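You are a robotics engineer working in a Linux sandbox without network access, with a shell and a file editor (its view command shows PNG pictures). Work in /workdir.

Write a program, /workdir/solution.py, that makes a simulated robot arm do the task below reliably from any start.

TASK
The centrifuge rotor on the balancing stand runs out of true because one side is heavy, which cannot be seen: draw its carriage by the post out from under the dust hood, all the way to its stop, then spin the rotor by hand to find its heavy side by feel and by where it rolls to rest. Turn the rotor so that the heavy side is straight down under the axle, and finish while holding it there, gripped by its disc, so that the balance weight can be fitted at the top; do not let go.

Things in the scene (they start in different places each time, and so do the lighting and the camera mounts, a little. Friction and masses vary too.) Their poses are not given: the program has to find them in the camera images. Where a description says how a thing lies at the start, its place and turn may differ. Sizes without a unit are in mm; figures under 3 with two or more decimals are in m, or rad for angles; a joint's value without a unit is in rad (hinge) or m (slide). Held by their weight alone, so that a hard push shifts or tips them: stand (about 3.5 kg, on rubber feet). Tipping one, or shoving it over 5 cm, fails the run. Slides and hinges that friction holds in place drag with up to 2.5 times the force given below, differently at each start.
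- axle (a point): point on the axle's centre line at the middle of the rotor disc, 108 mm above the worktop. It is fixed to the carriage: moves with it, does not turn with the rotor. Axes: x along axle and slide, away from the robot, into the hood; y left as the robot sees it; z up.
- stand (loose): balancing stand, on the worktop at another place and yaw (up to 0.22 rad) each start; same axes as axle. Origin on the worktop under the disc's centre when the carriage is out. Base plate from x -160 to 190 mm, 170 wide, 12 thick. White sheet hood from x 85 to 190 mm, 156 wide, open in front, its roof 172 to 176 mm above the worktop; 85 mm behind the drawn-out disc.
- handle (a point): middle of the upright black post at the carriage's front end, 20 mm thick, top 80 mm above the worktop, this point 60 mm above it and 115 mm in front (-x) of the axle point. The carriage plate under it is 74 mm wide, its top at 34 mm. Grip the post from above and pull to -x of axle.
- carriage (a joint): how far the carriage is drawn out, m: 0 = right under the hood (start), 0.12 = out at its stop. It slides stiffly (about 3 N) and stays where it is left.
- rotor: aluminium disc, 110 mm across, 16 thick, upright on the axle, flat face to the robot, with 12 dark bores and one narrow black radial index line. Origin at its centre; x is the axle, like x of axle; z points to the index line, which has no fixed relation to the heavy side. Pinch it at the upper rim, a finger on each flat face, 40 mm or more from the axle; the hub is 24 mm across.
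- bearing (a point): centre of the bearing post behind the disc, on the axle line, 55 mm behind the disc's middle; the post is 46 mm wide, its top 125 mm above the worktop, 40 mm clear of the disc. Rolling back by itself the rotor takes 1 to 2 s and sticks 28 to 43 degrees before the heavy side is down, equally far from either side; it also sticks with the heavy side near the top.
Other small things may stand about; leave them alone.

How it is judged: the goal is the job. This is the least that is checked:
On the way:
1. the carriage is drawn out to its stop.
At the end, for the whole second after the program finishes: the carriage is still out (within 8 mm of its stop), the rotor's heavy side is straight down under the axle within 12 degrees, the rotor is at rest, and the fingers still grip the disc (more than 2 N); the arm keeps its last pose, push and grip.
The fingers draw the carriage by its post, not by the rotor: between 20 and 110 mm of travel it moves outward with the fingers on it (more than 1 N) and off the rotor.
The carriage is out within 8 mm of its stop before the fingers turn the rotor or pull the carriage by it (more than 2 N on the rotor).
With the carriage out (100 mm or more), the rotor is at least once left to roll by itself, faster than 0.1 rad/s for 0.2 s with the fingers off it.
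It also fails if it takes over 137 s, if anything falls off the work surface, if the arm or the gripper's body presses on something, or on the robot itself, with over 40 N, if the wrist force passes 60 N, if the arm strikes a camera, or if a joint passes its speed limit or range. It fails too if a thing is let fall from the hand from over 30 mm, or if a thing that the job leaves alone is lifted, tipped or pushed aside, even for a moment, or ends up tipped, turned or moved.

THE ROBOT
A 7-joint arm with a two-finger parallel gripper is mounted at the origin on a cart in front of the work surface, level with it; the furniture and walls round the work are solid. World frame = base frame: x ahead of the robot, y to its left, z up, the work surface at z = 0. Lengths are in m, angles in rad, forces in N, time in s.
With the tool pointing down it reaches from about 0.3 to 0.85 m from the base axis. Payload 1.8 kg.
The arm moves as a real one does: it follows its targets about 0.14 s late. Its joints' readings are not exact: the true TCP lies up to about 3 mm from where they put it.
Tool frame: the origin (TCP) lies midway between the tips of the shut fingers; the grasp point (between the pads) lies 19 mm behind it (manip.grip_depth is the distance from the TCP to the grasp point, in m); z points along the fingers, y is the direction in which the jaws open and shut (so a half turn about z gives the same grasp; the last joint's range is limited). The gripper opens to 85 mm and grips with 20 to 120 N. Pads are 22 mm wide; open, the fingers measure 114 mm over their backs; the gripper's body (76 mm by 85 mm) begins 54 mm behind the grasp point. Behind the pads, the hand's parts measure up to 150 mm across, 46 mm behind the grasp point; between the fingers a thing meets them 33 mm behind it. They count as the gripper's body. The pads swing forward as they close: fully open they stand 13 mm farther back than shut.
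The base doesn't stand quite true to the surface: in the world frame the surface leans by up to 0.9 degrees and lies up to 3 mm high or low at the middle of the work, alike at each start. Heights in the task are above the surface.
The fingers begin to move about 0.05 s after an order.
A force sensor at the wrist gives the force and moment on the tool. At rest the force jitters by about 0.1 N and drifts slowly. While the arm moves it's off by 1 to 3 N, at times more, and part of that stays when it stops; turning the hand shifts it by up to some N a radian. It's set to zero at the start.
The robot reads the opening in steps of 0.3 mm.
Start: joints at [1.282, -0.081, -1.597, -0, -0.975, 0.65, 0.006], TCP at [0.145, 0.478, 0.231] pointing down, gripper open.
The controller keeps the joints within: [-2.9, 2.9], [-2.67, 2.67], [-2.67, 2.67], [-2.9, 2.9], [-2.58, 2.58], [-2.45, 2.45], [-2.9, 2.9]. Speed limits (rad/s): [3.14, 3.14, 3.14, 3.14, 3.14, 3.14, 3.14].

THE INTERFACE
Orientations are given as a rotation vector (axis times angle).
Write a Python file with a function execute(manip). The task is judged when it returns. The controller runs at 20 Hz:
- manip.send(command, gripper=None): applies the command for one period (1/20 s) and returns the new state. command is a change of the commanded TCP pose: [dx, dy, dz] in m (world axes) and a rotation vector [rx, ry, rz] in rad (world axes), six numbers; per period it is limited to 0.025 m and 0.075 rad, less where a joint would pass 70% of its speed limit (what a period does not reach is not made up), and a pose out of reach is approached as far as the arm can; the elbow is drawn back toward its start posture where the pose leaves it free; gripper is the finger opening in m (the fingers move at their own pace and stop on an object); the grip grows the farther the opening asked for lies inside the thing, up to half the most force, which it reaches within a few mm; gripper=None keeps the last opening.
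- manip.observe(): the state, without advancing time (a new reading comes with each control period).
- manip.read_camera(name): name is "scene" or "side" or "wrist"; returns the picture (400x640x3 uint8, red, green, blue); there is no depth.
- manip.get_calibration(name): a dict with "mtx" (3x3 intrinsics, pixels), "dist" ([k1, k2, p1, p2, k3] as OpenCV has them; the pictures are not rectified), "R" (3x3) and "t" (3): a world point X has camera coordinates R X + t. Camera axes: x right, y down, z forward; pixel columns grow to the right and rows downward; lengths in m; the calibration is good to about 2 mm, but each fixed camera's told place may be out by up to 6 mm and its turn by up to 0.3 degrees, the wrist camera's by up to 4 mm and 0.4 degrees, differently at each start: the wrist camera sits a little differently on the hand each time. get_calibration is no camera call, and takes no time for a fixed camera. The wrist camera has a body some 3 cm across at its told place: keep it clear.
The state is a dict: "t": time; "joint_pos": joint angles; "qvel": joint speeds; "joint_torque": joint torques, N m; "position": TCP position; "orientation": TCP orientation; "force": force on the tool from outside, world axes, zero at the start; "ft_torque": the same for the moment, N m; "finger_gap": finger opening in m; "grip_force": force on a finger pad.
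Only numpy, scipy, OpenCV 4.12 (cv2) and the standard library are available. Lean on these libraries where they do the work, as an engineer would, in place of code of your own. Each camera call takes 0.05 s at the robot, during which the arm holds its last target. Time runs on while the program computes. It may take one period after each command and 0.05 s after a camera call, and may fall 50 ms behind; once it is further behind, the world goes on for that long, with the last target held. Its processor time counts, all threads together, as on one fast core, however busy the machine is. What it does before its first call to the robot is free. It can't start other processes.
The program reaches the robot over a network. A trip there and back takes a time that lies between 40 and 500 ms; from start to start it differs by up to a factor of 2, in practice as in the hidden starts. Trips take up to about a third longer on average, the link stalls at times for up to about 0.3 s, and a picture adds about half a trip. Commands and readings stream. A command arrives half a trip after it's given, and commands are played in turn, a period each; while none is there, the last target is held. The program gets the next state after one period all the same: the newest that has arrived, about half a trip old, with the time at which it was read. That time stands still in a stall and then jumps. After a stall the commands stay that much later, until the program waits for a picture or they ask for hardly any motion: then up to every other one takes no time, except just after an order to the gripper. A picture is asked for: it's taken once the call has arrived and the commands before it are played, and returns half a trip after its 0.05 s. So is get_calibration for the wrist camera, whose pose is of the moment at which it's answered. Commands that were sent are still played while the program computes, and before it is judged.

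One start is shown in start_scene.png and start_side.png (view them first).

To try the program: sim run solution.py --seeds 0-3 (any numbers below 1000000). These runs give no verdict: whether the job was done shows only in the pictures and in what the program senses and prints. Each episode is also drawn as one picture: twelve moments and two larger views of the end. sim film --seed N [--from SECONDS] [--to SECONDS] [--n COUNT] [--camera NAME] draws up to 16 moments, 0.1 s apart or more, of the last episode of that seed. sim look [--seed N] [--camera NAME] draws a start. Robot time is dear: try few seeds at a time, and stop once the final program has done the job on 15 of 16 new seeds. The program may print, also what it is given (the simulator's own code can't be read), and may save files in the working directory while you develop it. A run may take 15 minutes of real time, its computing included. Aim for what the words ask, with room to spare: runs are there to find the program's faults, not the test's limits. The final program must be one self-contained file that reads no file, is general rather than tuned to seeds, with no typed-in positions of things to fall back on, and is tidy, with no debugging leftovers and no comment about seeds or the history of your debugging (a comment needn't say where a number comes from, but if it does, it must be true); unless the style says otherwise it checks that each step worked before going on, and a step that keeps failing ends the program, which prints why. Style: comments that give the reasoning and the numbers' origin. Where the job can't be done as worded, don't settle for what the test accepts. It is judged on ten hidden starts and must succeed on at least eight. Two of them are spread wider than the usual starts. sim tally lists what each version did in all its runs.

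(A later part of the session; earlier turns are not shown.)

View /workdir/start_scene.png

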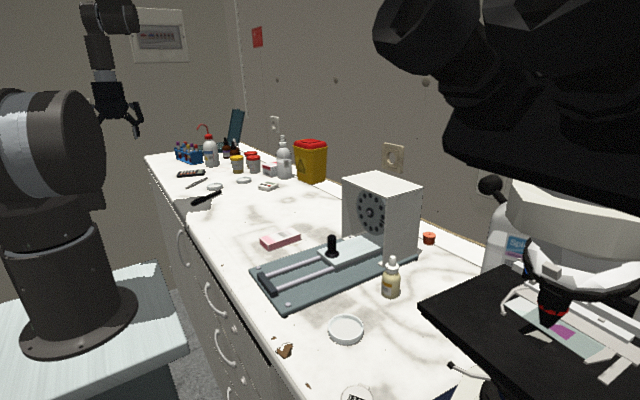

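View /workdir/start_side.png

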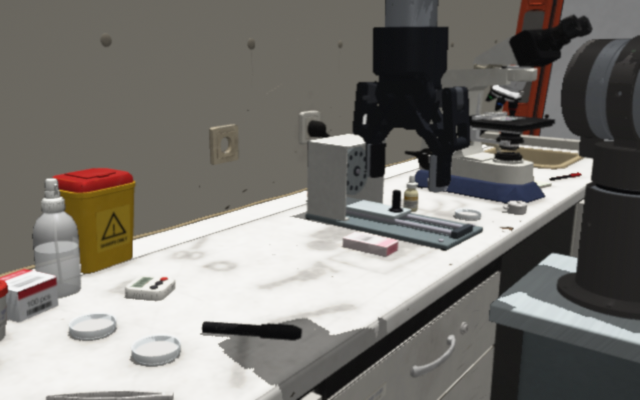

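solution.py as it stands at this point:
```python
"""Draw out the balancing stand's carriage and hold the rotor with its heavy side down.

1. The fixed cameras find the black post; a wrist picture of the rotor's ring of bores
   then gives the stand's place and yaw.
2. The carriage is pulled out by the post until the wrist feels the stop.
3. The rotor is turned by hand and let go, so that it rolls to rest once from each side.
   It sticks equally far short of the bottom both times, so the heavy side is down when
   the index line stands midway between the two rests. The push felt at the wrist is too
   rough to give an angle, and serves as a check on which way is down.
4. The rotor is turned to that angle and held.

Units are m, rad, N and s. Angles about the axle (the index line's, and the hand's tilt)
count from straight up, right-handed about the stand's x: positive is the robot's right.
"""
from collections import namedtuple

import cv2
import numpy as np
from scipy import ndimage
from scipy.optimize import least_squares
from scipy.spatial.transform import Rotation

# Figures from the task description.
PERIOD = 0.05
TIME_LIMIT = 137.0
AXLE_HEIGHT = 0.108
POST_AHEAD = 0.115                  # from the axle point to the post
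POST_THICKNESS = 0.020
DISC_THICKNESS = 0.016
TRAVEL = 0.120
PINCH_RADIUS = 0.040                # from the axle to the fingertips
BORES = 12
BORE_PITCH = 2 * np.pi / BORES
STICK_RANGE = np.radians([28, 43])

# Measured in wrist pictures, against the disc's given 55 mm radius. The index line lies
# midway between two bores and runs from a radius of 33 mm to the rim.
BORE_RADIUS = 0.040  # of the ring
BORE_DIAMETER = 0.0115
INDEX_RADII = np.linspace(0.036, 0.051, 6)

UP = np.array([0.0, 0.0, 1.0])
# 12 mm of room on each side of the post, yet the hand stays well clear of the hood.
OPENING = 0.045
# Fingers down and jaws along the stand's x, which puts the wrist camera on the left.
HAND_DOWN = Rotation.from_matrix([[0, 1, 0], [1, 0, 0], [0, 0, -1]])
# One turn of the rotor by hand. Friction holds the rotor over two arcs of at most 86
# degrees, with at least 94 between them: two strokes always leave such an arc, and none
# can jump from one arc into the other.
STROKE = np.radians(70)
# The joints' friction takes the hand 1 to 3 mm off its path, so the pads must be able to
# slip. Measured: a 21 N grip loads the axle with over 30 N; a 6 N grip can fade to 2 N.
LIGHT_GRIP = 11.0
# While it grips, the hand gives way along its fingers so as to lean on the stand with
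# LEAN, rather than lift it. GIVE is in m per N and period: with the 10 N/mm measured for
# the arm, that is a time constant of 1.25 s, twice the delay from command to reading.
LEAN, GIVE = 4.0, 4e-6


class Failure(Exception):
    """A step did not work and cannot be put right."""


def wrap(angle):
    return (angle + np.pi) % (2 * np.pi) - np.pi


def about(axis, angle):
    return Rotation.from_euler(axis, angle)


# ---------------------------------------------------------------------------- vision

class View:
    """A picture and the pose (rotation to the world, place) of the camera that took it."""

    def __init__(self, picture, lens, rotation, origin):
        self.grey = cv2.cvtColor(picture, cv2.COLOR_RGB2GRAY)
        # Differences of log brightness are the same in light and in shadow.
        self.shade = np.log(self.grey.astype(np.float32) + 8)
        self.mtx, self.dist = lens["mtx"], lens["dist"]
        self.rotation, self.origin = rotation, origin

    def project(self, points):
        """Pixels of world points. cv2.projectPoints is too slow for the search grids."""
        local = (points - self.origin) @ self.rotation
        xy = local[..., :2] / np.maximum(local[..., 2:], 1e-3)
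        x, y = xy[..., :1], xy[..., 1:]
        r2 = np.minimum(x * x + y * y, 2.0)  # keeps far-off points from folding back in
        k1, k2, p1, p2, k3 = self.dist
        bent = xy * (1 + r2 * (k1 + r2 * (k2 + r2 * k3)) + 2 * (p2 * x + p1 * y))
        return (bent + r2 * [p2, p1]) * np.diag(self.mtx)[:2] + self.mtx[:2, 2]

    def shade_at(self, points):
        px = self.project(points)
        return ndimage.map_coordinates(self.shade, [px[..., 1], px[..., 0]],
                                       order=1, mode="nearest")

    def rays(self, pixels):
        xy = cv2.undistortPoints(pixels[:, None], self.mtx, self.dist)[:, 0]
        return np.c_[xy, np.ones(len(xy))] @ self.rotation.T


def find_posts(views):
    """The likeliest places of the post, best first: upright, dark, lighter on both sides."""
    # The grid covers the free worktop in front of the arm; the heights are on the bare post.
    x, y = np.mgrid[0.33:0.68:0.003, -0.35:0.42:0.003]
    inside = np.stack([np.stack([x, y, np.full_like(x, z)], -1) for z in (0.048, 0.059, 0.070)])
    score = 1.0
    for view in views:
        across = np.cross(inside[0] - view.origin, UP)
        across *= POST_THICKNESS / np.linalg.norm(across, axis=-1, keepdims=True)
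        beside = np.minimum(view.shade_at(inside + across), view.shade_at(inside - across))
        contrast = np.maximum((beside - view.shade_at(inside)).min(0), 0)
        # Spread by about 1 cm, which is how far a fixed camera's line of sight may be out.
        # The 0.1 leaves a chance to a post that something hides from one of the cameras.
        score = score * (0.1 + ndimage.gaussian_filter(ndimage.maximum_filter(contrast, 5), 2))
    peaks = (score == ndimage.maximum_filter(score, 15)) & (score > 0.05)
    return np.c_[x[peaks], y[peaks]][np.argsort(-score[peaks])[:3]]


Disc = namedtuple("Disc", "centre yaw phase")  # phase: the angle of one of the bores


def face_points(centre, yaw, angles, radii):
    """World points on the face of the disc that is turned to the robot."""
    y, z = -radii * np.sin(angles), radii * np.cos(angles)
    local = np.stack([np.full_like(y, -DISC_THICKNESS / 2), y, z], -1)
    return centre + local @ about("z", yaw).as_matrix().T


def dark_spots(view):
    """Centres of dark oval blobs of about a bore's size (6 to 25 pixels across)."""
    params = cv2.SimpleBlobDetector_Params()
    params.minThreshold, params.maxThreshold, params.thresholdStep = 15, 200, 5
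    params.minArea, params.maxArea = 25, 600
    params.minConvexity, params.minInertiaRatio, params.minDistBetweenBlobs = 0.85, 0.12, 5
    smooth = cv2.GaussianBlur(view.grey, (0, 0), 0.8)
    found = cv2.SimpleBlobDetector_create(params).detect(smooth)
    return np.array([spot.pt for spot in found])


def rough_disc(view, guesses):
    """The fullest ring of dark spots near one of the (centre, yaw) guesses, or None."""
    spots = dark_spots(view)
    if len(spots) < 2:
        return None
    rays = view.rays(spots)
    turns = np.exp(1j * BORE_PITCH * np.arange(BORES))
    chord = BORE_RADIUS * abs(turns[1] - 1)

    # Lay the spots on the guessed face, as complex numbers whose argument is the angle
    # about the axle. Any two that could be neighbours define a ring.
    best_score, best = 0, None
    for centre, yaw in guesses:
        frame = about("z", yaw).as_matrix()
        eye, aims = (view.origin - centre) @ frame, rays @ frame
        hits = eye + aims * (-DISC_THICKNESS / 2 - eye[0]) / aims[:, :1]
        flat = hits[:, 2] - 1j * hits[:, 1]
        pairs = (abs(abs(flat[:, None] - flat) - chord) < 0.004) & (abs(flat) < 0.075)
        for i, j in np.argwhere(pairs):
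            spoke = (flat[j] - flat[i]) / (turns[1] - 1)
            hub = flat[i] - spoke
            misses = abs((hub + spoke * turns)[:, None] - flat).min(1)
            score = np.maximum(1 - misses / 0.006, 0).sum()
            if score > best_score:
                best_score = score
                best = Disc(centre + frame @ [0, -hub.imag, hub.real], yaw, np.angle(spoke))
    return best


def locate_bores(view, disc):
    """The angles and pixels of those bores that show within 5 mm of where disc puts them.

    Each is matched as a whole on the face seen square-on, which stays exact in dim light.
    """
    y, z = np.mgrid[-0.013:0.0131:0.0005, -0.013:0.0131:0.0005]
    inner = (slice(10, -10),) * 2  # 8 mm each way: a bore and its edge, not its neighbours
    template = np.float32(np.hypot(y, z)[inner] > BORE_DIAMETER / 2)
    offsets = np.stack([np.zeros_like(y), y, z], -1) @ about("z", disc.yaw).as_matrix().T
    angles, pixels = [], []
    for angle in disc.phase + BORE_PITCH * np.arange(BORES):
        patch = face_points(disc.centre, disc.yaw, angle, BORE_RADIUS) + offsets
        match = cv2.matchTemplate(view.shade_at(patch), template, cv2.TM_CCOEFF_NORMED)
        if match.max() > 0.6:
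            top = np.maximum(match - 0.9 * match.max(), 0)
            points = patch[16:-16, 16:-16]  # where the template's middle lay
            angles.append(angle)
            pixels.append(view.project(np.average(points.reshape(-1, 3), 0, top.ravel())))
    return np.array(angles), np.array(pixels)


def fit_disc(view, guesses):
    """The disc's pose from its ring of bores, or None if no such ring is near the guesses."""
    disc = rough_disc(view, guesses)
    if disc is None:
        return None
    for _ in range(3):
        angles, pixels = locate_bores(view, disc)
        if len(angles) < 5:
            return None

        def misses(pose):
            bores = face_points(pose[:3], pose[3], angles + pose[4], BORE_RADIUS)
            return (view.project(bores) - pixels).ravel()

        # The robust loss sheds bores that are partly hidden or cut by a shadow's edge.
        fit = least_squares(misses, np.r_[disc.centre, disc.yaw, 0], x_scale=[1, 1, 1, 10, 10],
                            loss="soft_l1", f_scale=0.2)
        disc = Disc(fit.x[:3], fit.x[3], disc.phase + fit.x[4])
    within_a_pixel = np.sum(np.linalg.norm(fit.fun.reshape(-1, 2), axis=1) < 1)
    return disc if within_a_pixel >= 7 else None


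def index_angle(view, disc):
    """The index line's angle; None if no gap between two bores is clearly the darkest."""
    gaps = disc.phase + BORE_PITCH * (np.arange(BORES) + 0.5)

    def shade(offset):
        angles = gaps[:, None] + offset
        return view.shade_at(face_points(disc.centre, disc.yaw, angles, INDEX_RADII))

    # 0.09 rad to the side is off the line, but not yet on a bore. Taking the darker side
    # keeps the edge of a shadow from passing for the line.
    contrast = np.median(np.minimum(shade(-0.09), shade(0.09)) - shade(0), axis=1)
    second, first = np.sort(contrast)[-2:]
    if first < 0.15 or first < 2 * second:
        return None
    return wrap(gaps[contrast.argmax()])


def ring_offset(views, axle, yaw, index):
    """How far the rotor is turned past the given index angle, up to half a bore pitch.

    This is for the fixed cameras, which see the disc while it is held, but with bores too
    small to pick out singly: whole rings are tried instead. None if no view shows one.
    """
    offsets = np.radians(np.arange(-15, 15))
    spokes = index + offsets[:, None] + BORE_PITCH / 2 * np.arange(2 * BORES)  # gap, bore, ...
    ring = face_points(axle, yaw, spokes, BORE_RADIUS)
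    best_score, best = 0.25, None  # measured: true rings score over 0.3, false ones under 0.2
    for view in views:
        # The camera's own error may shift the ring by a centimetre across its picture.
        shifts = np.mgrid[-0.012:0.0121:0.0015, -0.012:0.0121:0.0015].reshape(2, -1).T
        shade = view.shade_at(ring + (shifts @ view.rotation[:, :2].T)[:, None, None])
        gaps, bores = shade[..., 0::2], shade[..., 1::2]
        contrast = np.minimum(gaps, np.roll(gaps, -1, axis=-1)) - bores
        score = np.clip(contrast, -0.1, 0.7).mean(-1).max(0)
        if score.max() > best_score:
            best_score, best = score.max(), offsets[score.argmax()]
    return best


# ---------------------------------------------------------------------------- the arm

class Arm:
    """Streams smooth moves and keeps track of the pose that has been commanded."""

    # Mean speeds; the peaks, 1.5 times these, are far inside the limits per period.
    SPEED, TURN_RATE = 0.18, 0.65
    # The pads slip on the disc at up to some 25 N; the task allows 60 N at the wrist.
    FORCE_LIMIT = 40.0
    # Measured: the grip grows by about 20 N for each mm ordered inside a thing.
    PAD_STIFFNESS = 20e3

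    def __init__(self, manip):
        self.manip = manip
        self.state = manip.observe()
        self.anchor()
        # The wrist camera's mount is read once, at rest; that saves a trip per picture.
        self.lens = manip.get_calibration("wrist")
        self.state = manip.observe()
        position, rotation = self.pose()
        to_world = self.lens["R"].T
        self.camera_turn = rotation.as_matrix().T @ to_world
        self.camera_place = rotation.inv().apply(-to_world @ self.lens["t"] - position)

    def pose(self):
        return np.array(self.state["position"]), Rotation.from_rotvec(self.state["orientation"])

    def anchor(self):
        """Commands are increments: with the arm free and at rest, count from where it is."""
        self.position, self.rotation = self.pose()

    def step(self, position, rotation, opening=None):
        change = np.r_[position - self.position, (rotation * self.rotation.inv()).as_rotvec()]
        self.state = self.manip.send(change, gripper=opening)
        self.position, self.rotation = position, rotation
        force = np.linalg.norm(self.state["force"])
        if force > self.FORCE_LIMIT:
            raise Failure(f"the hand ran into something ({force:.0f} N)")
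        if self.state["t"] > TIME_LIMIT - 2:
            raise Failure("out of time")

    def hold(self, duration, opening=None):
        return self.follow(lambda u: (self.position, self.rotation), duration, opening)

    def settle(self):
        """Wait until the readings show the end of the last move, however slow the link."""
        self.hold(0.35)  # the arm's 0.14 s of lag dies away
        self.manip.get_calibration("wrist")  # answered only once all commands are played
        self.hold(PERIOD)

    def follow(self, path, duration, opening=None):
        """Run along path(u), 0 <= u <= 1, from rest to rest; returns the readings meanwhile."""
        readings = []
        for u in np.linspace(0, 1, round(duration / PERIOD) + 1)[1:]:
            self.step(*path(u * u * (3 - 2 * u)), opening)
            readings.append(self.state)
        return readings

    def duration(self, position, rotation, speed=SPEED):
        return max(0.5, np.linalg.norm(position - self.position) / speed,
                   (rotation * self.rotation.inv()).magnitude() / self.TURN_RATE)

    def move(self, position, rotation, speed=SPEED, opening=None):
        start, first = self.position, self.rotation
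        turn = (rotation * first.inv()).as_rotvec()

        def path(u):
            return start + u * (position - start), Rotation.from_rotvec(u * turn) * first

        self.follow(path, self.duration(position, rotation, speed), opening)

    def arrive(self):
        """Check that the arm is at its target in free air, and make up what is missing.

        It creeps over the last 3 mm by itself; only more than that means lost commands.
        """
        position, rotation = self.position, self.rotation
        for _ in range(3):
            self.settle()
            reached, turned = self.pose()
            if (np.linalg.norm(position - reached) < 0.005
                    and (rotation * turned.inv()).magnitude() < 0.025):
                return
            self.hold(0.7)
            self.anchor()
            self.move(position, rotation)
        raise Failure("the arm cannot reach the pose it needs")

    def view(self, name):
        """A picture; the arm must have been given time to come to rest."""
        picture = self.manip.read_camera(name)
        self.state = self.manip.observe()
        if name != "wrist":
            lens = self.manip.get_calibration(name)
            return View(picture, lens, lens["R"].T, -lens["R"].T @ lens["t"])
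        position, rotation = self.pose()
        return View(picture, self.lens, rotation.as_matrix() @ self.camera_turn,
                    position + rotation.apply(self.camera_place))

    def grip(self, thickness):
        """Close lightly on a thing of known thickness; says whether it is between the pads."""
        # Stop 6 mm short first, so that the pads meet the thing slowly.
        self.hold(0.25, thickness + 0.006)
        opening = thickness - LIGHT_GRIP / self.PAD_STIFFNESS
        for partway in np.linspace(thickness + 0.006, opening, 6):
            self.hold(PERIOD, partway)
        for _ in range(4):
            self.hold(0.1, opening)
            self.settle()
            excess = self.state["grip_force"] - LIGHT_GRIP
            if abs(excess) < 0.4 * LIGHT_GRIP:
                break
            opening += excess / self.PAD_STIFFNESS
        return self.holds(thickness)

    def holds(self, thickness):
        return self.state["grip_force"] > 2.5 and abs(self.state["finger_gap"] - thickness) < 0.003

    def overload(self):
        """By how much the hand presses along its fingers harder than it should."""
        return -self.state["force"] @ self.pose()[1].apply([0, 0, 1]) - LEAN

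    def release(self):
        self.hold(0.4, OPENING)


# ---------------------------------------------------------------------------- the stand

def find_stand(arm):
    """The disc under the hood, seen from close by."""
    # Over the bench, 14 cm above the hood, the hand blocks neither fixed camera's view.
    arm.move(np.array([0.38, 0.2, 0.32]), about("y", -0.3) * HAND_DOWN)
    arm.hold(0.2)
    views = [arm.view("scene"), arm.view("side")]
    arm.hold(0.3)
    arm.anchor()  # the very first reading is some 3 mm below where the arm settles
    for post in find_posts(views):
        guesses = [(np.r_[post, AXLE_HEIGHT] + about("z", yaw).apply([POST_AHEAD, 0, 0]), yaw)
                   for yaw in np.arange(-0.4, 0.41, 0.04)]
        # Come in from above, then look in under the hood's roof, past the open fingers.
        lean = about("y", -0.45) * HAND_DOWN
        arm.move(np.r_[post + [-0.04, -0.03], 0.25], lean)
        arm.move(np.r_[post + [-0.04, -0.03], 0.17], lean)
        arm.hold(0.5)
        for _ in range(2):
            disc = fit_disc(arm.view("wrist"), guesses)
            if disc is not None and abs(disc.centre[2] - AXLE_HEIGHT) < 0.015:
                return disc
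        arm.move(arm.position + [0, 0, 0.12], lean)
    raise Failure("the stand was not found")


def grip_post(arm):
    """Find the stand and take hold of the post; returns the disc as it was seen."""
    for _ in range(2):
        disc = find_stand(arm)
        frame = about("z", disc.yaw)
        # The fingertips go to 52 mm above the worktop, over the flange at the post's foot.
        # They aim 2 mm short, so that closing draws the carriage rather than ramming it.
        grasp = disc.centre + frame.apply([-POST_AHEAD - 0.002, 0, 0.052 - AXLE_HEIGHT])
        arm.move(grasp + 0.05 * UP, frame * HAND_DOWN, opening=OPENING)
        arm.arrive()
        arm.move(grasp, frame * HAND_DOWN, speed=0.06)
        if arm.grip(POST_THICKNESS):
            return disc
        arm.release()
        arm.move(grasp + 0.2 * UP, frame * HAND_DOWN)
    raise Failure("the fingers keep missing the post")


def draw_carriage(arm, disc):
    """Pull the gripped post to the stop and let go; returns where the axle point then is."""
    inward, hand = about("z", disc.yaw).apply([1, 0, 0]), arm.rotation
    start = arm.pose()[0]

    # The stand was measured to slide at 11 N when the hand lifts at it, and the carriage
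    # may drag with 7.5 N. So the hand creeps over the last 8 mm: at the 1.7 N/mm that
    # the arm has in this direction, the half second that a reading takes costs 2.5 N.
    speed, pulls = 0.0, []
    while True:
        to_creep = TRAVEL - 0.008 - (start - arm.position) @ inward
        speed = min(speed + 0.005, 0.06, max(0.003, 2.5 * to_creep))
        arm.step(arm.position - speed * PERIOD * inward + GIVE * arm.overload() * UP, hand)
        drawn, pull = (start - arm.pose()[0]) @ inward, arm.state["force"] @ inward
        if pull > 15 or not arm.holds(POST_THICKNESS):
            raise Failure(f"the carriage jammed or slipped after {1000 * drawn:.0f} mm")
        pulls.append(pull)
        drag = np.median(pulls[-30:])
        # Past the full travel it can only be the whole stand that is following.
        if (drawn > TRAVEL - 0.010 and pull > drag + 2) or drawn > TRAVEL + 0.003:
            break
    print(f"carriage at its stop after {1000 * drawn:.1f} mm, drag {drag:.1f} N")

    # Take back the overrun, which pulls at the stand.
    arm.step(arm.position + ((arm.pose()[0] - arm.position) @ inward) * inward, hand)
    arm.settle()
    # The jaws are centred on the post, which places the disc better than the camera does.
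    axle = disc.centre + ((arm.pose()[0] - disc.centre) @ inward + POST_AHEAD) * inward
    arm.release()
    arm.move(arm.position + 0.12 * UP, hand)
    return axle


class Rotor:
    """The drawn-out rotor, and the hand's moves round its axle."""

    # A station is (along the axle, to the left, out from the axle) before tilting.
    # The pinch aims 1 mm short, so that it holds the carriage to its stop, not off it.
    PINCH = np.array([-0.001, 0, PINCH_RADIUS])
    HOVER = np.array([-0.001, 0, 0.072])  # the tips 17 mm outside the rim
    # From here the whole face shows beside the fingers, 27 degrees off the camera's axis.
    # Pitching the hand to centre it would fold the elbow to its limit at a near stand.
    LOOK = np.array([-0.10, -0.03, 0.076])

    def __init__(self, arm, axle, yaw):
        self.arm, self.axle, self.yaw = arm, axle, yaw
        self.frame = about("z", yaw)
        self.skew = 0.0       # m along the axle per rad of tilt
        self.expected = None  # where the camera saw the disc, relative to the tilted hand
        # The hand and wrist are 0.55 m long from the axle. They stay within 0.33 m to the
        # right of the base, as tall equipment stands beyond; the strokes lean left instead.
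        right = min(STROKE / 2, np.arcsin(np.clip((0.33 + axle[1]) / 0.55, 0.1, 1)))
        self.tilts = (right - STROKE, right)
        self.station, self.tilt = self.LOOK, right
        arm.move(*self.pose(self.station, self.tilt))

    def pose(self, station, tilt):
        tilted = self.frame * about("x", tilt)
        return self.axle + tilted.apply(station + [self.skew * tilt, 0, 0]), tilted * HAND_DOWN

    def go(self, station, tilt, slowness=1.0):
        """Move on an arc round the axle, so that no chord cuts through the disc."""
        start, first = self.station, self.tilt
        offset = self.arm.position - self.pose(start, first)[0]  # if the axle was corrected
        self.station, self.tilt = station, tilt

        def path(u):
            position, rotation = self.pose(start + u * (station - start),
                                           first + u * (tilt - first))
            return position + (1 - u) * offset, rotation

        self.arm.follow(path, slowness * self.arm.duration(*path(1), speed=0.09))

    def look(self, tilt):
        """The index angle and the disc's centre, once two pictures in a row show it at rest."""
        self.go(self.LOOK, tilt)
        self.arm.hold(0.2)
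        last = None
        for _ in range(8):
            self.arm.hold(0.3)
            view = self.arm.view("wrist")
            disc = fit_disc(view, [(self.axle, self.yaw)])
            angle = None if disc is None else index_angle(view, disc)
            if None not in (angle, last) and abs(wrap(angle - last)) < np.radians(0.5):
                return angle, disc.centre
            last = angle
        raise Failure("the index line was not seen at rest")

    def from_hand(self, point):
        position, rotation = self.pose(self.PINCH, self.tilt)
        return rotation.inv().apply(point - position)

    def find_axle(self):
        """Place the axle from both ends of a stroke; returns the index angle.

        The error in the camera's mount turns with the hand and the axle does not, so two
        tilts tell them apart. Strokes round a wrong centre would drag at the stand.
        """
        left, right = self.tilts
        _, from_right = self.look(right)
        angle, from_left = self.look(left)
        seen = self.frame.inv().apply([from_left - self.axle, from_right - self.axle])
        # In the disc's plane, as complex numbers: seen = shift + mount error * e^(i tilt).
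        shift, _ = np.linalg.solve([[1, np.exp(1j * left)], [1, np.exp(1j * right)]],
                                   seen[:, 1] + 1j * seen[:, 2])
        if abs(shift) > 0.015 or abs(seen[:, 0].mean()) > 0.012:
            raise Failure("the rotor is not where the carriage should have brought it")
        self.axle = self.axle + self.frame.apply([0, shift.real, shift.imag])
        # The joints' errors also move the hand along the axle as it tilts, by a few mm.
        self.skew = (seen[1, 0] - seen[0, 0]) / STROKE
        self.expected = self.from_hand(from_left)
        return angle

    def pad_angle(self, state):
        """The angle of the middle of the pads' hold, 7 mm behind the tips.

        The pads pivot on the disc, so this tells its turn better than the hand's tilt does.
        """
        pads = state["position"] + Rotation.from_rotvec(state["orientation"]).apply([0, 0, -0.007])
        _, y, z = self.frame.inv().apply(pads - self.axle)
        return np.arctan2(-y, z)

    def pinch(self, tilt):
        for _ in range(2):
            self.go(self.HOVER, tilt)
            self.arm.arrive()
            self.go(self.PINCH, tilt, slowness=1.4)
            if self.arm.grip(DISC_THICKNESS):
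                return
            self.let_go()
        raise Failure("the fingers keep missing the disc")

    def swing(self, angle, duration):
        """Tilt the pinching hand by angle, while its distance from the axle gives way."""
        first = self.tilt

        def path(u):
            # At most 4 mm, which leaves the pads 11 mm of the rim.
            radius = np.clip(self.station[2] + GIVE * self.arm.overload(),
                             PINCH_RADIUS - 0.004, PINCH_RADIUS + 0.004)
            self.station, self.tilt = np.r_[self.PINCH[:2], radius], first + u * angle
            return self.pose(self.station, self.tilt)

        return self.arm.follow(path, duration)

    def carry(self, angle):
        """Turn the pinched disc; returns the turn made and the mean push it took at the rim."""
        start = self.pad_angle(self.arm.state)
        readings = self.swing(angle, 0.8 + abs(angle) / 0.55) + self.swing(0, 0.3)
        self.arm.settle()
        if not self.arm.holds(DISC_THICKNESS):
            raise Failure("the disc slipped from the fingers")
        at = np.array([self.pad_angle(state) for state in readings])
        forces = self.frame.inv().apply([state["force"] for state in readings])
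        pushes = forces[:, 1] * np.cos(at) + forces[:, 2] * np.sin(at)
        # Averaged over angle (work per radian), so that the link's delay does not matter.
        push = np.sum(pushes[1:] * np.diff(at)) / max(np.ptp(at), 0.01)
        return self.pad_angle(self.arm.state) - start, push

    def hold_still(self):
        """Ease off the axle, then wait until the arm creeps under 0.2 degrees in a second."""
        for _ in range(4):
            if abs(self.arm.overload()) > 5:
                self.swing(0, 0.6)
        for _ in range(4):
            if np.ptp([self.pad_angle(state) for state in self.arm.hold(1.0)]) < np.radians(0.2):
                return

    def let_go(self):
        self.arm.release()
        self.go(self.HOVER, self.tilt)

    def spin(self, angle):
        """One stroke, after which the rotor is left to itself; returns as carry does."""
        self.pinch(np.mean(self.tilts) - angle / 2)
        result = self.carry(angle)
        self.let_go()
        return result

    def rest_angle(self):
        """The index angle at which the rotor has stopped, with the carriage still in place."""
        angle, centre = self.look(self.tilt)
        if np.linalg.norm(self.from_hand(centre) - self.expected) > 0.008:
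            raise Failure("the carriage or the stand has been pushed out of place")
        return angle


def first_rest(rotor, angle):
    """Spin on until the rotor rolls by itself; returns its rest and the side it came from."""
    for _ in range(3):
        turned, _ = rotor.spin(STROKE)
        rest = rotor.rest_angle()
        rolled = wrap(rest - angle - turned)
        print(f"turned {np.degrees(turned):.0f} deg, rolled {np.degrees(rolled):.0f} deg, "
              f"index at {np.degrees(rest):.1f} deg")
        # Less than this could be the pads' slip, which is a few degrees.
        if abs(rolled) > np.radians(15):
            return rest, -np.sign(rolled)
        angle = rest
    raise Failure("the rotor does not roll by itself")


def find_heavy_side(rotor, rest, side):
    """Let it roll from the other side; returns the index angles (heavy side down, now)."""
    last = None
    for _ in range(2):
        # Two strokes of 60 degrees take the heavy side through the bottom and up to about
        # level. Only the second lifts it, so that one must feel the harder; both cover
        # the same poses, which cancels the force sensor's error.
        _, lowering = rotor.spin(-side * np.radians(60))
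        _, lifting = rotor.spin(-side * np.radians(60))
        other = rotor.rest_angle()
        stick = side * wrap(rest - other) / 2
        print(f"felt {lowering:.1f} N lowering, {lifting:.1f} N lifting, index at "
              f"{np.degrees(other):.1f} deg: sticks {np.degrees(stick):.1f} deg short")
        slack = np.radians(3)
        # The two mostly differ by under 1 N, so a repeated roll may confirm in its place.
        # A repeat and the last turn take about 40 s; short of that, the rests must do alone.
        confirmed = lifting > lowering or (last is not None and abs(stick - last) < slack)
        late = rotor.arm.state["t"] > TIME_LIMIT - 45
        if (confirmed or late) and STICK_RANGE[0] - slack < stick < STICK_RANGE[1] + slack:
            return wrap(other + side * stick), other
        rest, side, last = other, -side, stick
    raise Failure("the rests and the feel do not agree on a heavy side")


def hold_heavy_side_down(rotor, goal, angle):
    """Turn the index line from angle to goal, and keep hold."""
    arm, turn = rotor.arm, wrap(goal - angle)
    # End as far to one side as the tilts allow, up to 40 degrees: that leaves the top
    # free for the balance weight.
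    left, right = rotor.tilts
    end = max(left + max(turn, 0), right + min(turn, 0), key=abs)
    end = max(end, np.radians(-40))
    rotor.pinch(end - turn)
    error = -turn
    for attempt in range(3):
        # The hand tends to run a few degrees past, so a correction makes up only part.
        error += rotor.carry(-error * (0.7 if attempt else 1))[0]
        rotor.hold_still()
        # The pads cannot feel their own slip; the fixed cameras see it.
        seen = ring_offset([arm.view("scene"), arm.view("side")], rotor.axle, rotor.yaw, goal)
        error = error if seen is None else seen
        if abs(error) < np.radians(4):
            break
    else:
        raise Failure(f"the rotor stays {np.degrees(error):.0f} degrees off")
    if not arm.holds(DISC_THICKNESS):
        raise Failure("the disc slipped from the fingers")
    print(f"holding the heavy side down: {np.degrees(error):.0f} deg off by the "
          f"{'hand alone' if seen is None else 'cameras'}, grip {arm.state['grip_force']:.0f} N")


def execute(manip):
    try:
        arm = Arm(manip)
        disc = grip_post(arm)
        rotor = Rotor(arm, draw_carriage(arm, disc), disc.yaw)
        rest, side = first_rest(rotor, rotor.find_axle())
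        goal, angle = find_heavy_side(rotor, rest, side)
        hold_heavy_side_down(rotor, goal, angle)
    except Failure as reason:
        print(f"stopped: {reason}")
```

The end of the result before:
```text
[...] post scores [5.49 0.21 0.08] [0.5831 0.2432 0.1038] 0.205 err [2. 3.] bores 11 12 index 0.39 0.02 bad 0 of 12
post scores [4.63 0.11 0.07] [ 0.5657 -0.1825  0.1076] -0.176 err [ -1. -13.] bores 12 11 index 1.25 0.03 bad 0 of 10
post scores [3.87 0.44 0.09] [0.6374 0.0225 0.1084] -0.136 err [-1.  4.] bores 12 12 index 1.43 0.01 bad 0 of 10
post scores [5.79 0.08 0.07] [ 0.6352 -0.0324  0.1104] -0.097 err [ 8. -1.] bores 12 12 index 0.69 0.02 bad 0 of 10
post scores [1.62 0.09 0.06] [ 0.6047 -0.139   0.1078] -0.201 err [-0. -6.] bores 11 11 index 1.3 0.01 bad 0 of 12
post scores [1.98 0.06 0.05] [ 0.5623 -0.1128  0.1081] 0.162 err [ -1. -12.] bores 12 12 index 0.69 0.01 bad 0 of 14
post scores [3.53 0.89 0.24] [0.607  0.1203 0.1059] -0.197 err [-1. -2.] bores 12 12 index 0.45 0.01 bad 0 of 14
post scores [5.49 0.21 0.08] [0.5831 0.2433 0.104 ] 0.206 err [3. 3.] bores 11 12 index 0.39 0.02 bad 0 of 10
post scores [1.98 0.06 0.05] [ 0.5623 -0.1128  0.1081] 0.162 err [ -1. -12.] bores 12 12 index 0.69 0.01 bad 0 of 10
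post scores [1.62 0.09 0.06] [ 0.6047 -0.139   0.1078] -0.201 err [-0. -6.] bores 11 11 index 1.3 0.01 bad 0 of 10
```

```bash
cd /workdir; sed -i 's/    if first < 0.15 or first < 2 \* second:/    if first < 0.08 or first < 2 * second:  # measured: the line gives 0.3 up, bare gaps 0.03/' solution.py; awk 'length>100' solution.py; python3 -m pyflakes solution.py 2>&1 | head -3; sed -n 305,425p solution.py; md5sum solution.py; sim run solution.py --seeds 100-103
```

```text
        """Run along path(u), 0 <= u <= 1, from rest to rest; returns the readings meanwhile."""
        readings = []
        for u in np.linspace(0, 1, round(duration / PERIOD) + 1)[1:]:
            self.step(*path(u * u * (3 - 2 * u)), opening)
            readings.append(self.state)
        return readings

    def duration(self, position, rotation, speed=SPEED):
        return max(0.5, np.linalg.norm(position - self.position) / speed,
                   (rotation * self.rotation.inv()).magnitude() / self.TURN_RATE)

    def move(self, position, rotation, speed=SPEED, opening=None):
        start, first = self.position, self.rotation
        turn = (rotation * first.inv()).as_rotvec()

        def path(u):
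            return start + u * (position - start), Rotation.from_rotvec(u * turn) * first

        self.follow(path, self.duration(position, rotation, speed), opening)

    def arrive(self):
        """Check that the arm is at its target in free air, and make up what is missing.

        It creeps over the last 3 mm by itself; only more than that means lost commands.
        """
        position, rotation = self.position, self.rotation
        for _ in range(3):
            self.settle()
            reached, turned = self.pose()
            if (np.linalg.norm(position - reached) < 0.005
                    and (rotation * turned.inv()).magnitude() < 0.025):
                return
            self.hold(0.7)
            self.anchor()
            self.move(position, rotation)
        raise Failure("the arm cannot reach the pose it needs")

    def view(self, name):
        """A picture; the arm must have been given time to come to rest."""
        picture = self.manip.read_camera(name)
        self.state = self.manip.observe()
        if name != "wrist":
            lens = self.manip.get_calibration(name)
            return View(picture, lens, lens["R"].T, -lens["R"].T @ lens["t"])
        position, rotation = self.pose()
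        return View(picture, self.lens, rotation.as_matrix() @ self.camera_turn,
                    position + rotation.apply(self.camera_place))

    def grip(self, thickness):
        """Close lightly on a thing of known thickness; says whether it is between the pads."""
        # Stop 6 mm short first, so that the pads meet the thing slowly.
        self.hold(0.25, thickness + 0.006)
        opening = thickness - LIGHT_GRIP / self.PAD_STIFFNESS
        for partway in np.linspace(thickness + 0.006, opening, 6):
            self.hold(PERIOD, partway)
        for _ in range(4):
            self.hold(0.1, opening)
            self.settle()
            excess = self.state["grip_force"] - LIGHT_GRIP
            if abs(excess) < 0.4 * LIGHT_GRIP:
                break
            opening += excess / self.PAD_STIFFNESS
        return self.holds(thickness)

    def holds(self, thickness):
        return self.state["grip_force"] > 2.5 and abs(self.state["finger_gap"] - thickness) < 0.003

    def overload(self):
        """By how much the hand presses along its fingers harder than it should."""
        return -self.state["force"] @ self.pose()[1].apply([0, 0, 1]) - LEAN

    def release(self):
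        self.hold(0.4, OPENING)


# ---------------------------------------------------------------------------- the stand

def find_stand(arm):
    """The disc under the hood, seen from close by."""
    # Over the bench, 14 cm above the hood, the hand blocks neither fixed camera's view.
    arm.move(np.array([0.38, 0.2, 0.32]), about("y", -0.3) * HAND_DOWN)
    arm.hold(0.2)
    views = [arm.view("scene"), arm.view("side")]
    arm.hold(0.3)
    arm.anchor()  # the very first reading is some 3 mm below where the arm settles
    for post in find_posts(views):
        guesses = [(np.r_[post, AXLE_HEIGHT] + about("z", yaw).apply([POST_AHEAD, 0, 0]), yaw)
                   for yaw in np.arange(-0.4, 0.41, 0.04)]
        # Come in from above, then look in under the hood's roof, past the open fingers.
        lean = about("y", -0.45) * HAND_DOWN
        arm.move(np.r_[post + [-0.04, -0.03], 0.25], lean)
        arm.move(np.r_[post + [-0.04, -0.03], 0.17], lean)
        arm.hold(0.5)
        for _ in range(2):
            disc = fit_disc(arm.view("wrist"), guesses)
            if disc is not None and abs(disc.centre[2] - AXLE_HEIGHT) < 0.015:
                return disc
        arm.move(arm.position + [0, 0, 0.12], lean)
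    raise Failure("the stand was not found")


def grip_post(arm):
    """Find the stand and take hold of the post; returns the disc as it was seen."""
    for _ in range(2):
        disc = find_stand(arm)
        frame = about("z", disc.yaw)
        # The fingertips go to 52 mm above the worktop, over the flange at the post's foot.
        # They aim 2 mm short, so that closing draws the carriage rather than ramming it.
        grasp = disc.centre + frame.apply([-POST_AHEAD - 0.002, 0, 0.052 - AXLE_HEIGHT])
        arm.move(grasp + 0.05 * UP, frame * HAND_DOWN, opening=OPENING)
        arm.arrive()
        arm.move(grasp, frame * HAND_DOWN, speed=0.06)
        if arm.grip(POST_THICKNESS):
            return disc
        arm.release()
        arm.move(grasp + 0.2 * UP, frame * HAND_DOWN)
    raise Failure("the fingers keep missing the post")


def draw_carriage(arm, disc):
    """Pull the gripped post to the stop and let go; returns where the axle point then is."""
b7145685dd381c3b8bd418be225429b2  solution.py
seed 100: ran (100.48 s, 0.11 s of it while the program computed)
  peaks (forces smoothed over 0.04 s; joint_speed as a share of its limit): {'wrist_N': 26.41, 'joint_speed': 0.4}
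  printed:
    carriage at its stop after 119.9 mm, drag 2.7 N
    turned 72 deg, rolled 54 deg, index at 2.5 deg
    felt 4.5 N lowering, 4.4 N lifting, index at 65.1 deg: sticks 31.3 deg short
    felt 4.1 N lowering, 5.4 N lifting, index at 2.9 deg: sticks 31.1 deg short
    holding the heavy side down: -1 deg off by the cameras, grip 13 N
seed 101: ran (76.39 s, 0.06 s of it while the program computed)
  peaks (forces smoothed over 0.04 s; joint_speed as a share of its limit): {'wrist_N': 25.43, 'joint_speed': 0.43}
  printed:
    carriage at its stop after 120.2 mm, drag 4.6 N
    turned 73 deg, rolled 86 deg, index at 120.5 deg
    felt 2.7 N lowering, 4.5 N lifting, index at -178.4 deg: sticks 30.6 deg short
    holding the heavy side down: 1 deg off by the cameras, grip 13 N
seed 102: ran (75.19 s)
  peaks (forces smoothed over 0.04 s; joint_speed as a share of its limit): {'wrist_N': 16.31, 'joint_speed': 0.43}
  printed:
    carriage at its stop after 119.9 mm, drag 3.6 N
    turned 77 deg, rolled 64 deg, index at -44.4 deg
    felt 4.0 N lowering, 5.1 N lifting, index at 16.3 deg: sticks 30.4 deg short
    holding the heavy side down: 0 deg off by the cameras, grip 13 N
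seed 103: ran (76.78 s, 0.23 s of it while the program computed)
  peaks (forces smoothed over 0.04 s; joint_speed as a share of its limit): {'wrist_N': 21.59, 'joint_speed': 0.41}
  printed:
    carriage at its stop after 120.3 mm, drag 6.5 N
    turned 71 deg, rolled 54 deg, index at 179.4 deg
    felt 2.0 N lowering, 4.4 N lifting, index at -107.2 deg: sticks 36.7 deg short
    holding the heavy side down: 1 deg off by the cameras, grip 13 N
seed 100 drawn, picture: /workdir/pics/film_30_100.png
seed 101 drawn, picture: /workdir/pics/film_30_101.png
seed 102 drawn, picture: /workdir/pics/film_30_102.png
seed 103 drawn, picture: /workdir/pics/film_30_103.png
4 run
```

View /workdir/pics/film_30_103.png

```bash
cd /workdir; sim run solution.py --seeds 104-107
```

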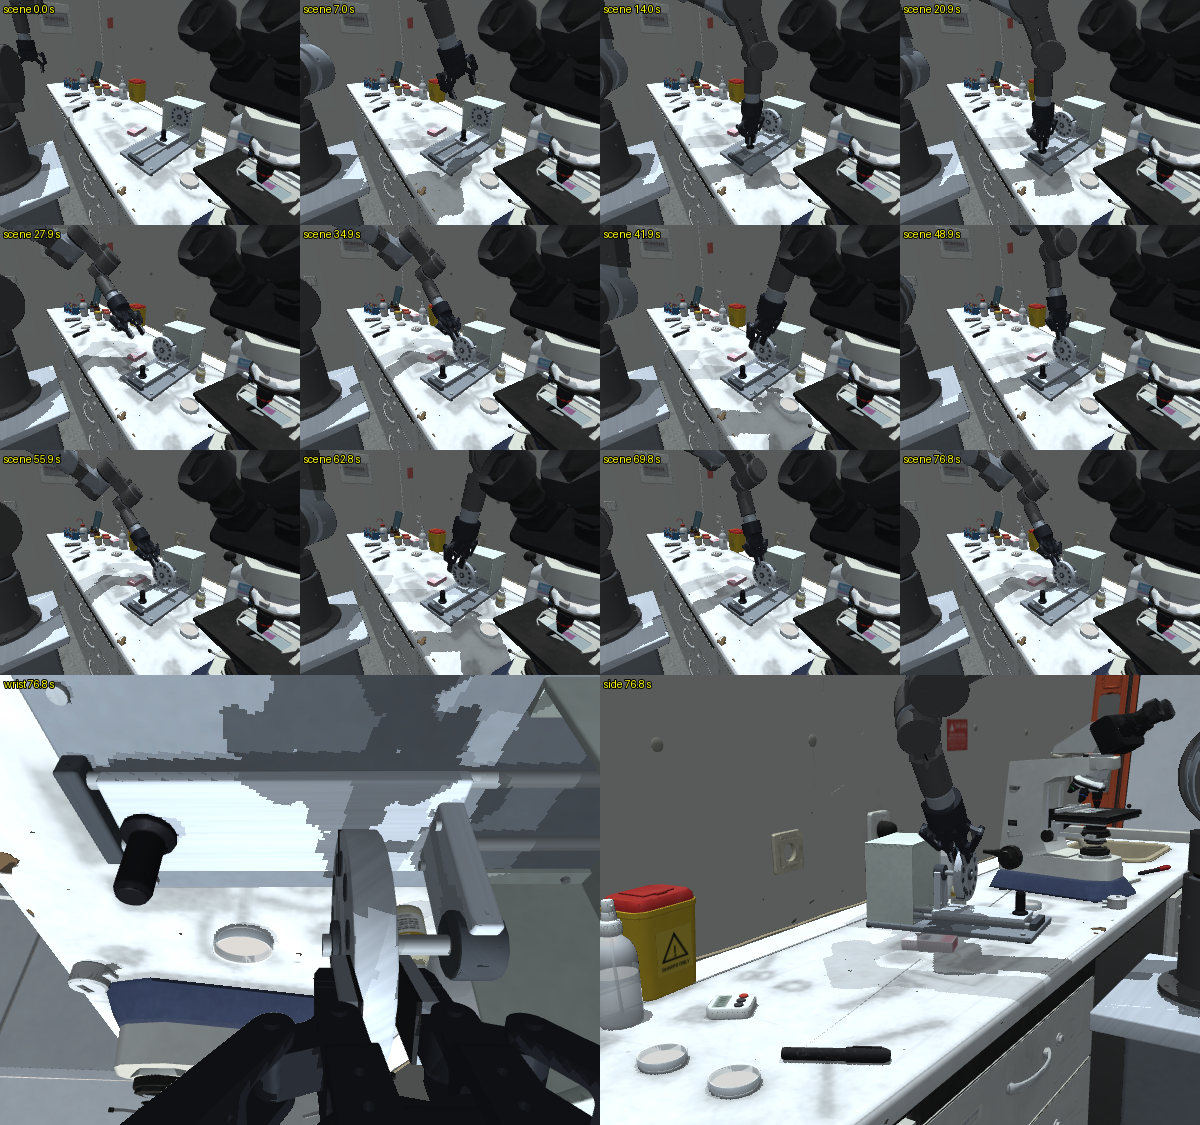

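```text
seed 104: ran (78.76 s, 0.07 s of it while the program computed)
  peaks (forces smoothed over 0.04 s; joint_speed as a share of its limit): {'wrist_N': 17.52, 'joint_speed': 0.42}
  printed:
    carriage at its stop after 119.9 mm, drag 4.3 N
    turned 73 deg, rolled 81 deg, index at 58.7 deg
    felt 4.6 N lowering, 5.7 N lifting, index at 122.4 deg: sticks 31.8 deg short
    holding the heavy side down: 1 deg off by the cameras, grip 13 N
seed 105: ran (72.57 s, 0.06 s of it while the program computed)
  peaks (forces smoothed over 0.04 s; joint_speed as a share of its limit): {'wrist_N': 18.74, 'joint_speed': 0.43}
  printed:
    carriage at its stop after 119.8 mm, drag 4.7 N
    turned 72 deg, rolled 82 deg, index at -137.3 deg
    felt 4.2 N lowering, 5.4 N lifting, index at -76.3 deg: sticks 30.5 deg short
    holding the heavy side down: 0 deg off by the cameras, grip 14 N
seed 106: ran (73.86 s, 0.05 s of it while the program computed)
  peaks (forces smoothed over 0.04 s; joint_speed as a share of its limit): {'wrist_N': 27.68, 'joint_speed': 0.46}
  printed:
    carriage at its stop after 120.2 mm, drag 5.8 N
    turned 76 deg, rolled 45 deg, index at -167.3 deg
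    felt 4.4 N lowering, 5.1 N lifting, index at -94.7 deg: sticks 36.3 deg short
    holding the heavy side down: 1 deg off by the cameras, grip 13 N
seed 107: ran (77.5 s, 0.07 s of it while the program computed)
  peaks (forces smoothed over 0.04 s; joint_speed as a share of its limit): {'wrist_N': 28.5, 'joint_speed': 0.44}
  printed:
    carriage at its stop after 120.1 mm, drag 4.6 N
    turned 77 deg, rolled 68 deg, index at 171.5 deg
    felt 4.6 N lowering, 5.8 N lifting, index at -118.2 deg: sticks 35.1 deg short
    holding the heavy side down: -1 deg off by the cameras, grip 13 N
seed 104 drawn, picture: /workdir/pics/film_34_104.png
seed 105 drawn, picture: /workdir/pics/film_34_105.png
seed 106 drawn, picture: /workdir/pics/film_34_106.png
seed 107 drawn, picture: /workdir/pics/film_34_107.png
4 run
```

```bash
cd /workdir; sim run solution.py --seeds 108-111; sim run solution.py --seeds 112-115; md5sum solution.py; sim tally
```

```text
seed 108: ran (74.98 s, 0.16 s of it while the program computed)
  peaks (forces smoothed over 0.04 s; joint_speed as a share of its limit): {'wrist_N': 16.36, 'joint_speed': 0.47}
  printed:
    carriage at its stop after 119.9 mm, drag 3.6 N
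    turned 72 deg, rolled 86 deg, index at 171.9 deg
    felt 2.4 N lowering, 5.2 N lifting, index at -119.2 deg: sticks 34.4 deg short
    holding the heavy side down: 2 deg off by the cameras, grip 14 N
seed 109: ran (72.97 s, 0.22 s of it while the program computed)
  peaks (forces smoothed over 0.04 s; joint_speed as a share of its limit): {'wrist_N': 15.17, 'joint_speed': 0.45}
  printed:
    carriage at its stop after 120.0 mm, drag 3.5 N
    turned 71 deg, rolled 65 deg, index at -149.4 deg
    felt 3.9 N lowering, 4.0 N lifting, index at -72.2 deg: sticks 38.6 deg short
    holding the heavy side down: -1 deg off by the cameras, grip 13 N
seed 110: ran (71.59 s, 0.05 s of it while the program computed)
  peaks (forces smoothed over 0.04 s; joint_speed as a share of its limit): {'wrist_N': 15.42, 'joint_speed': 0.4}
  printed:
    carriage at its stop after 120.0 mm, drag 6.2 N
    turned 76 deg, rolled 76 deg, index at 94.7 deg
    felt 3.9 N lowering, 5.0 N lifting, index at 174.5 deg: sticks 39.9 deg short
    holding the heavy side down: -3 deg off by the cameras, grip 13 N
seed 111: ran (79.87 s, 0.25 s of it while the program computed)
  peaks (forces smoothed over 0.04 s; joint_speed as a share of its limit): {'wrist_N': 25.7, 'joint_speed': 0.42}
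  printed:
    carriage at its stop after 120.2 mm, drag 4.5 N
    turned 73 deg, rolled 63 deg, index at -172.7 deg
    felt 2.7 N lowering, 4.5 N lifting, index at -110.3 deg: sticks 31.2 deg short
    holding the heavy side down: 1 deg off by the cameras, grip 13 N
seed 108 drawn, picture: /workdir/pics/film_38_108.png
seed 109 drawn, picture: /workdir/pics/film_38_109.png
seed 110 drawn, picture: /workdir/pics/film_38_110.png
seed 111 drawn, picture: /workdir/pics/film_38_111.png
4 run
seed 112: ran (75.13 s, 0.26 s of it while the program computed)
  peaks (forces smoothed over 0.04 s; joint_speed as a share of its limit): {'wrist_N': 15.9, 'joint_speed': 0.49}
  printed:
    carriage at its stop after 119.9 mm, drag 4.6 N
    turned 72 deg, rolled 97 deg, index at -33.0 deg
    felt 2.8 N lowering, 3.5 N lifting, index at 28.7 deg: sticks 30.9 deg short
    holding the heavy side down: 0 deg off by the cameras, grip 14 N
seed 113: ran (79.79 s, 0.23 s of it while the program computed)
  peaks (forces smoothed over 0.04 s; joint_speed as a share of its limit): {'wrist_N': 26.86, 'joint_speed': 0.46}
  printed:
    carriage at its stop after 120.2 mm, drag 2.8 N
    turned 75 deg, rolled 73 deg, index at 144.4 deg
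    felt 4.7 N lowering, 5.2 N lifting, index at -147.2 deg: sticks 34.2 deg short
    holding the heavy side down: 0 deg off by the cameras, grip 13 N
seed 114: ran (76.38 s, 0.17 s of it while the program computed)
  peaks (forces smoothed over 0.04 s; joint_speed as a share of its limit): {'wrist_N': 24.88, 'joint_speed': 0.43}
  printed:
    carriage at its stop after 120.2 mm, drag 5.9 N
    turned 73 deg, rolled 66 deg, index at 16.5 deg
    felt 3.7 N lowering, 5.3 N lifting, index at 86.4 deg: sticks 35.0 deg short
    holding the heavy side down: -2 deg off by the cameras, grip 13 N
seed 115: ran (76.34 s, 0.08 s of it while the program computed)
  peaks (forces smoothed over 0.04 s; joint_speed as a share of its limit): {'wrist_N': 23.2, 'joint_speed': 0.46}
  printed:
    carriage at its stop after 119.7 mm, drag 4.6 N
    turned 76 deg, rolled 95 deg, index at -171.2 deg
    felt 3.9 N lowering, 4.9 N lifting, index at -105.5 deg: sticks 32.9 deg short
    holding the heavy side down: 1 deg off by the cameras, grip 13 N
seed 112 drawn, picture: /workdir/pics/film_42_112.png
seed 113 drawn, picture: /workdir/pics/film_42_113.png
seed 114 drawn, picture: /workdir/pics/film_42_114.png
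seed 115 drawn, picture: /workdir/pics/film_42_115.png
4 run
b7145685dd381c3b8bd418be225429b2  solution.py
versions 1-2: 3 runs
version 3, probe.py: 3 runs, on seeds 3-5; peak wrist force 2 N, highest fall 0 mm, largest shift of a thing to be left alone 0 mm
version 4, dev.py: 1 runs, on seeds 3; peak wrist force 14 N, highest fall 0 mm, largest shift of a thing to be left alone 0 mm
version 5, dev.py: 1 runs, on seeds 3; peak wrist force 34 N, highest fall 0 mm, largest shift of a thing to be left alone 0 mm
version 6, dev.py: 1 runs, on seeds 3; peak wrist force 2 N, highest fall 0 mm, largest shift of a thing to be left alone 0 mm
version 7, dev.py: 1 runs, on seeds 3; peak wrist force 20 N, highest fall 0 mm, largest shift of a thing to be left alone 0 mm
version 8, dev.py: 2 runs, on seeds 2-3; peak wrist force 31 N, highest fall 0 mm, largest shift of a thing to be left alone 0 mm
version 9, dev.py: 2 runs, on seeds 1-2; peak wrist force 23 N, highest fall 0 mm, largest shift of a thing to be left alone 0 mm
version 10, dev.py: 4 runs, on seeds 10-13; peak wrist force 28 N, highest fall 0 mm, largest shift of a thing to be left alone 0 mm
version 11, dev.py: 2 runs, on seeds 14-15; peak wrist force 28 N, highest fall 0 mm, largest shift of a thing to be left alone 0 mm
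version 12, dev.py: 3 runs, on seeds 1,11,14; peak wrist force 27 N, highest fall 0 mm, largest shift of a thing to be left alone 0 mm
version 13, dev.py: 3 runs, on seeds 14,16-17; peak wrist force 30 N, highest fall 0 mm, largest shift of a thing to be left alone 0 mm
version 14, solution.py as it stands: 16 runs, on seeds 100-115; peak wrist force 28 N, highest fall 0 mm, largest shift of a thing to be left alone 0 mm
```

```bash
cd /workdir; python3 - <<'E'
import cv2,glob,numpy as np
ims=[cv2.resize(cv2.imread(glob.glob(f'pics/film_*_{s}.png')[0])[675:,:600],(440,330)) for s in range(100,116)]
cv2.imwrite('v.png',np.vstack([np.hstack(ims[i:i+4]) for i in range(0,16,4)]))
E
mkdir -p dev; mv an.py audit.py base.py blobtest.py branch.py clear.py dev.py dump.py feel.py kin.py margins.py probe.py show.py sweep.py torque.py wrap.py p_*.png data old dev/; rm -rf __pycache__; ls
```

View /workdir/v.png

```text
dev
pics
solution.py
start_scene.png
start_side.png
v.png
```

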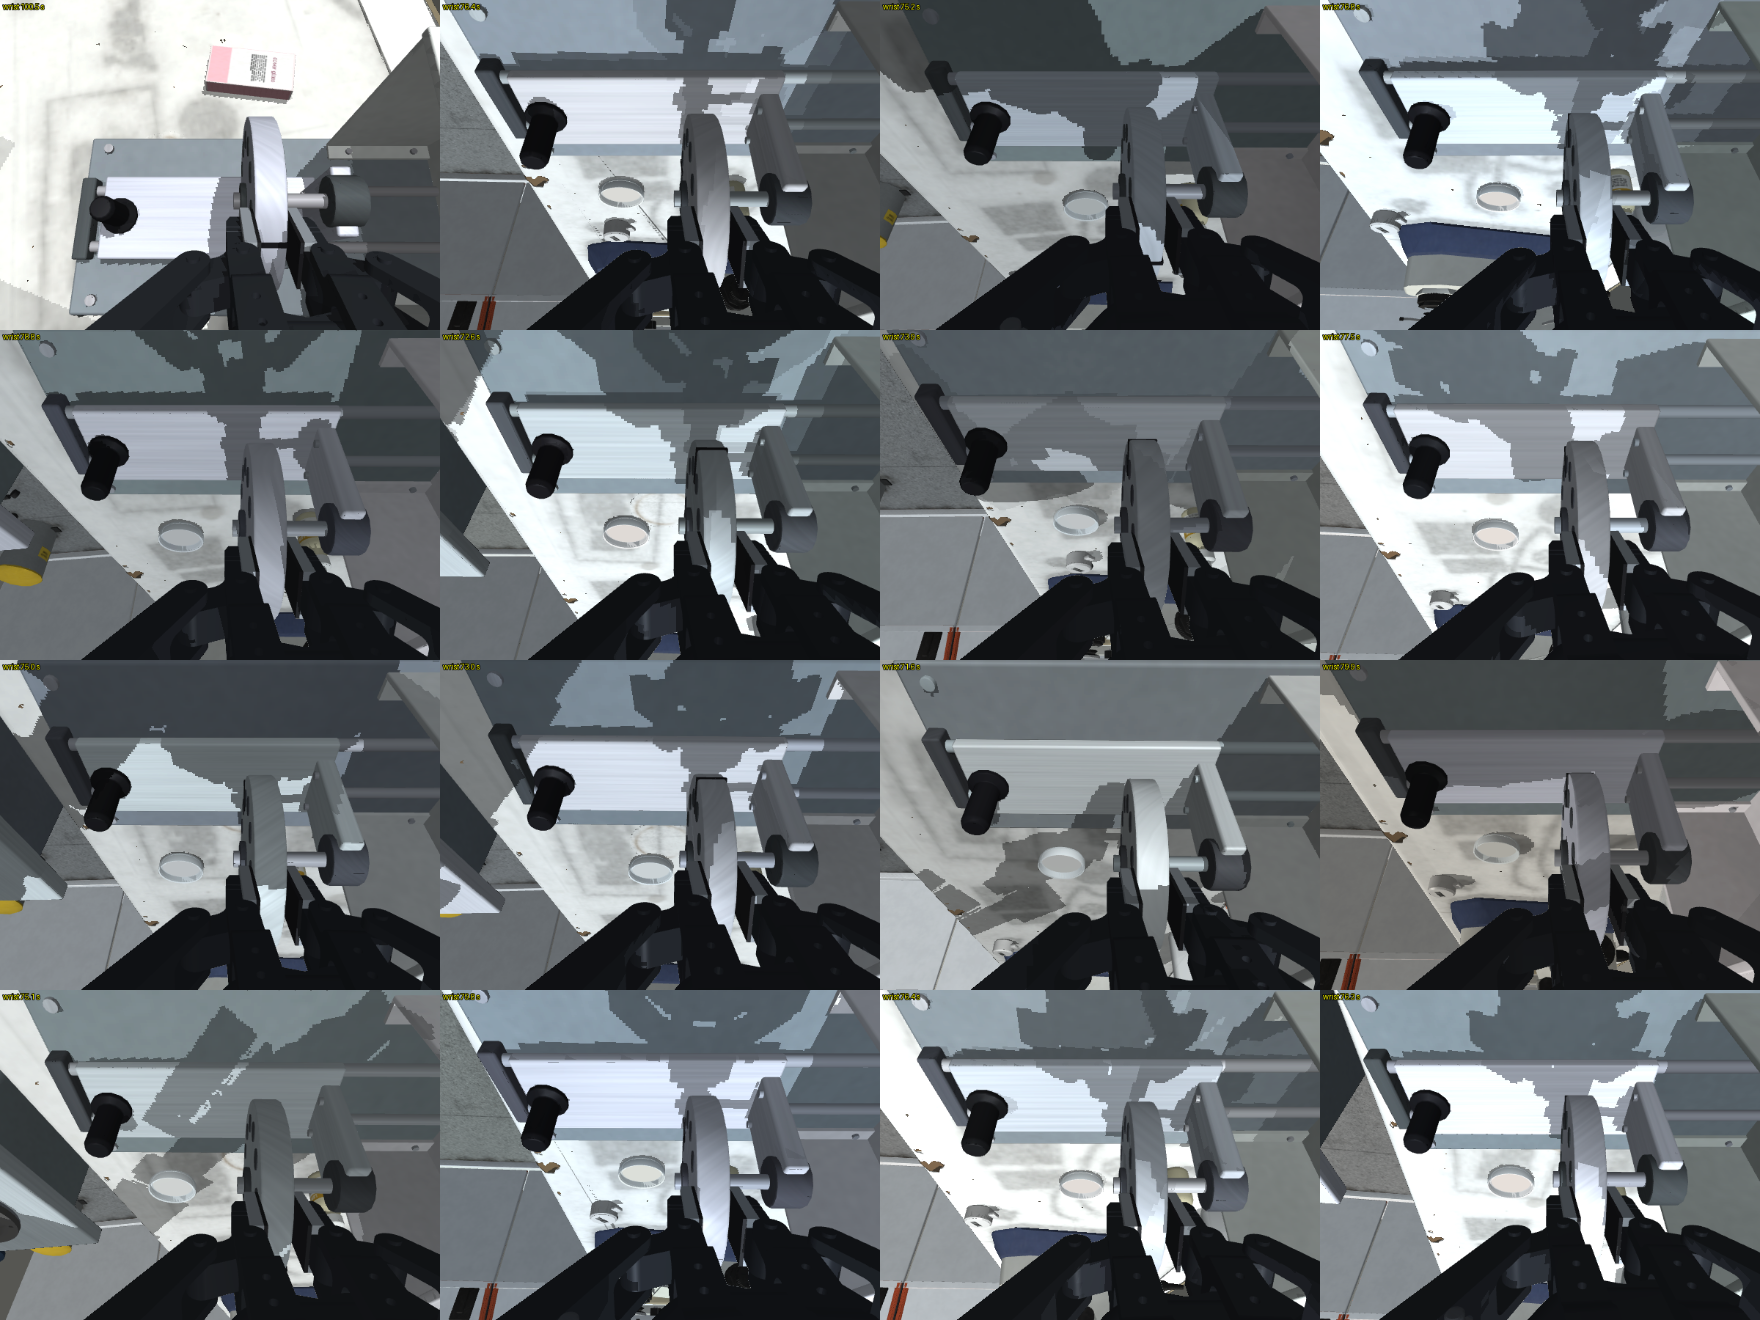

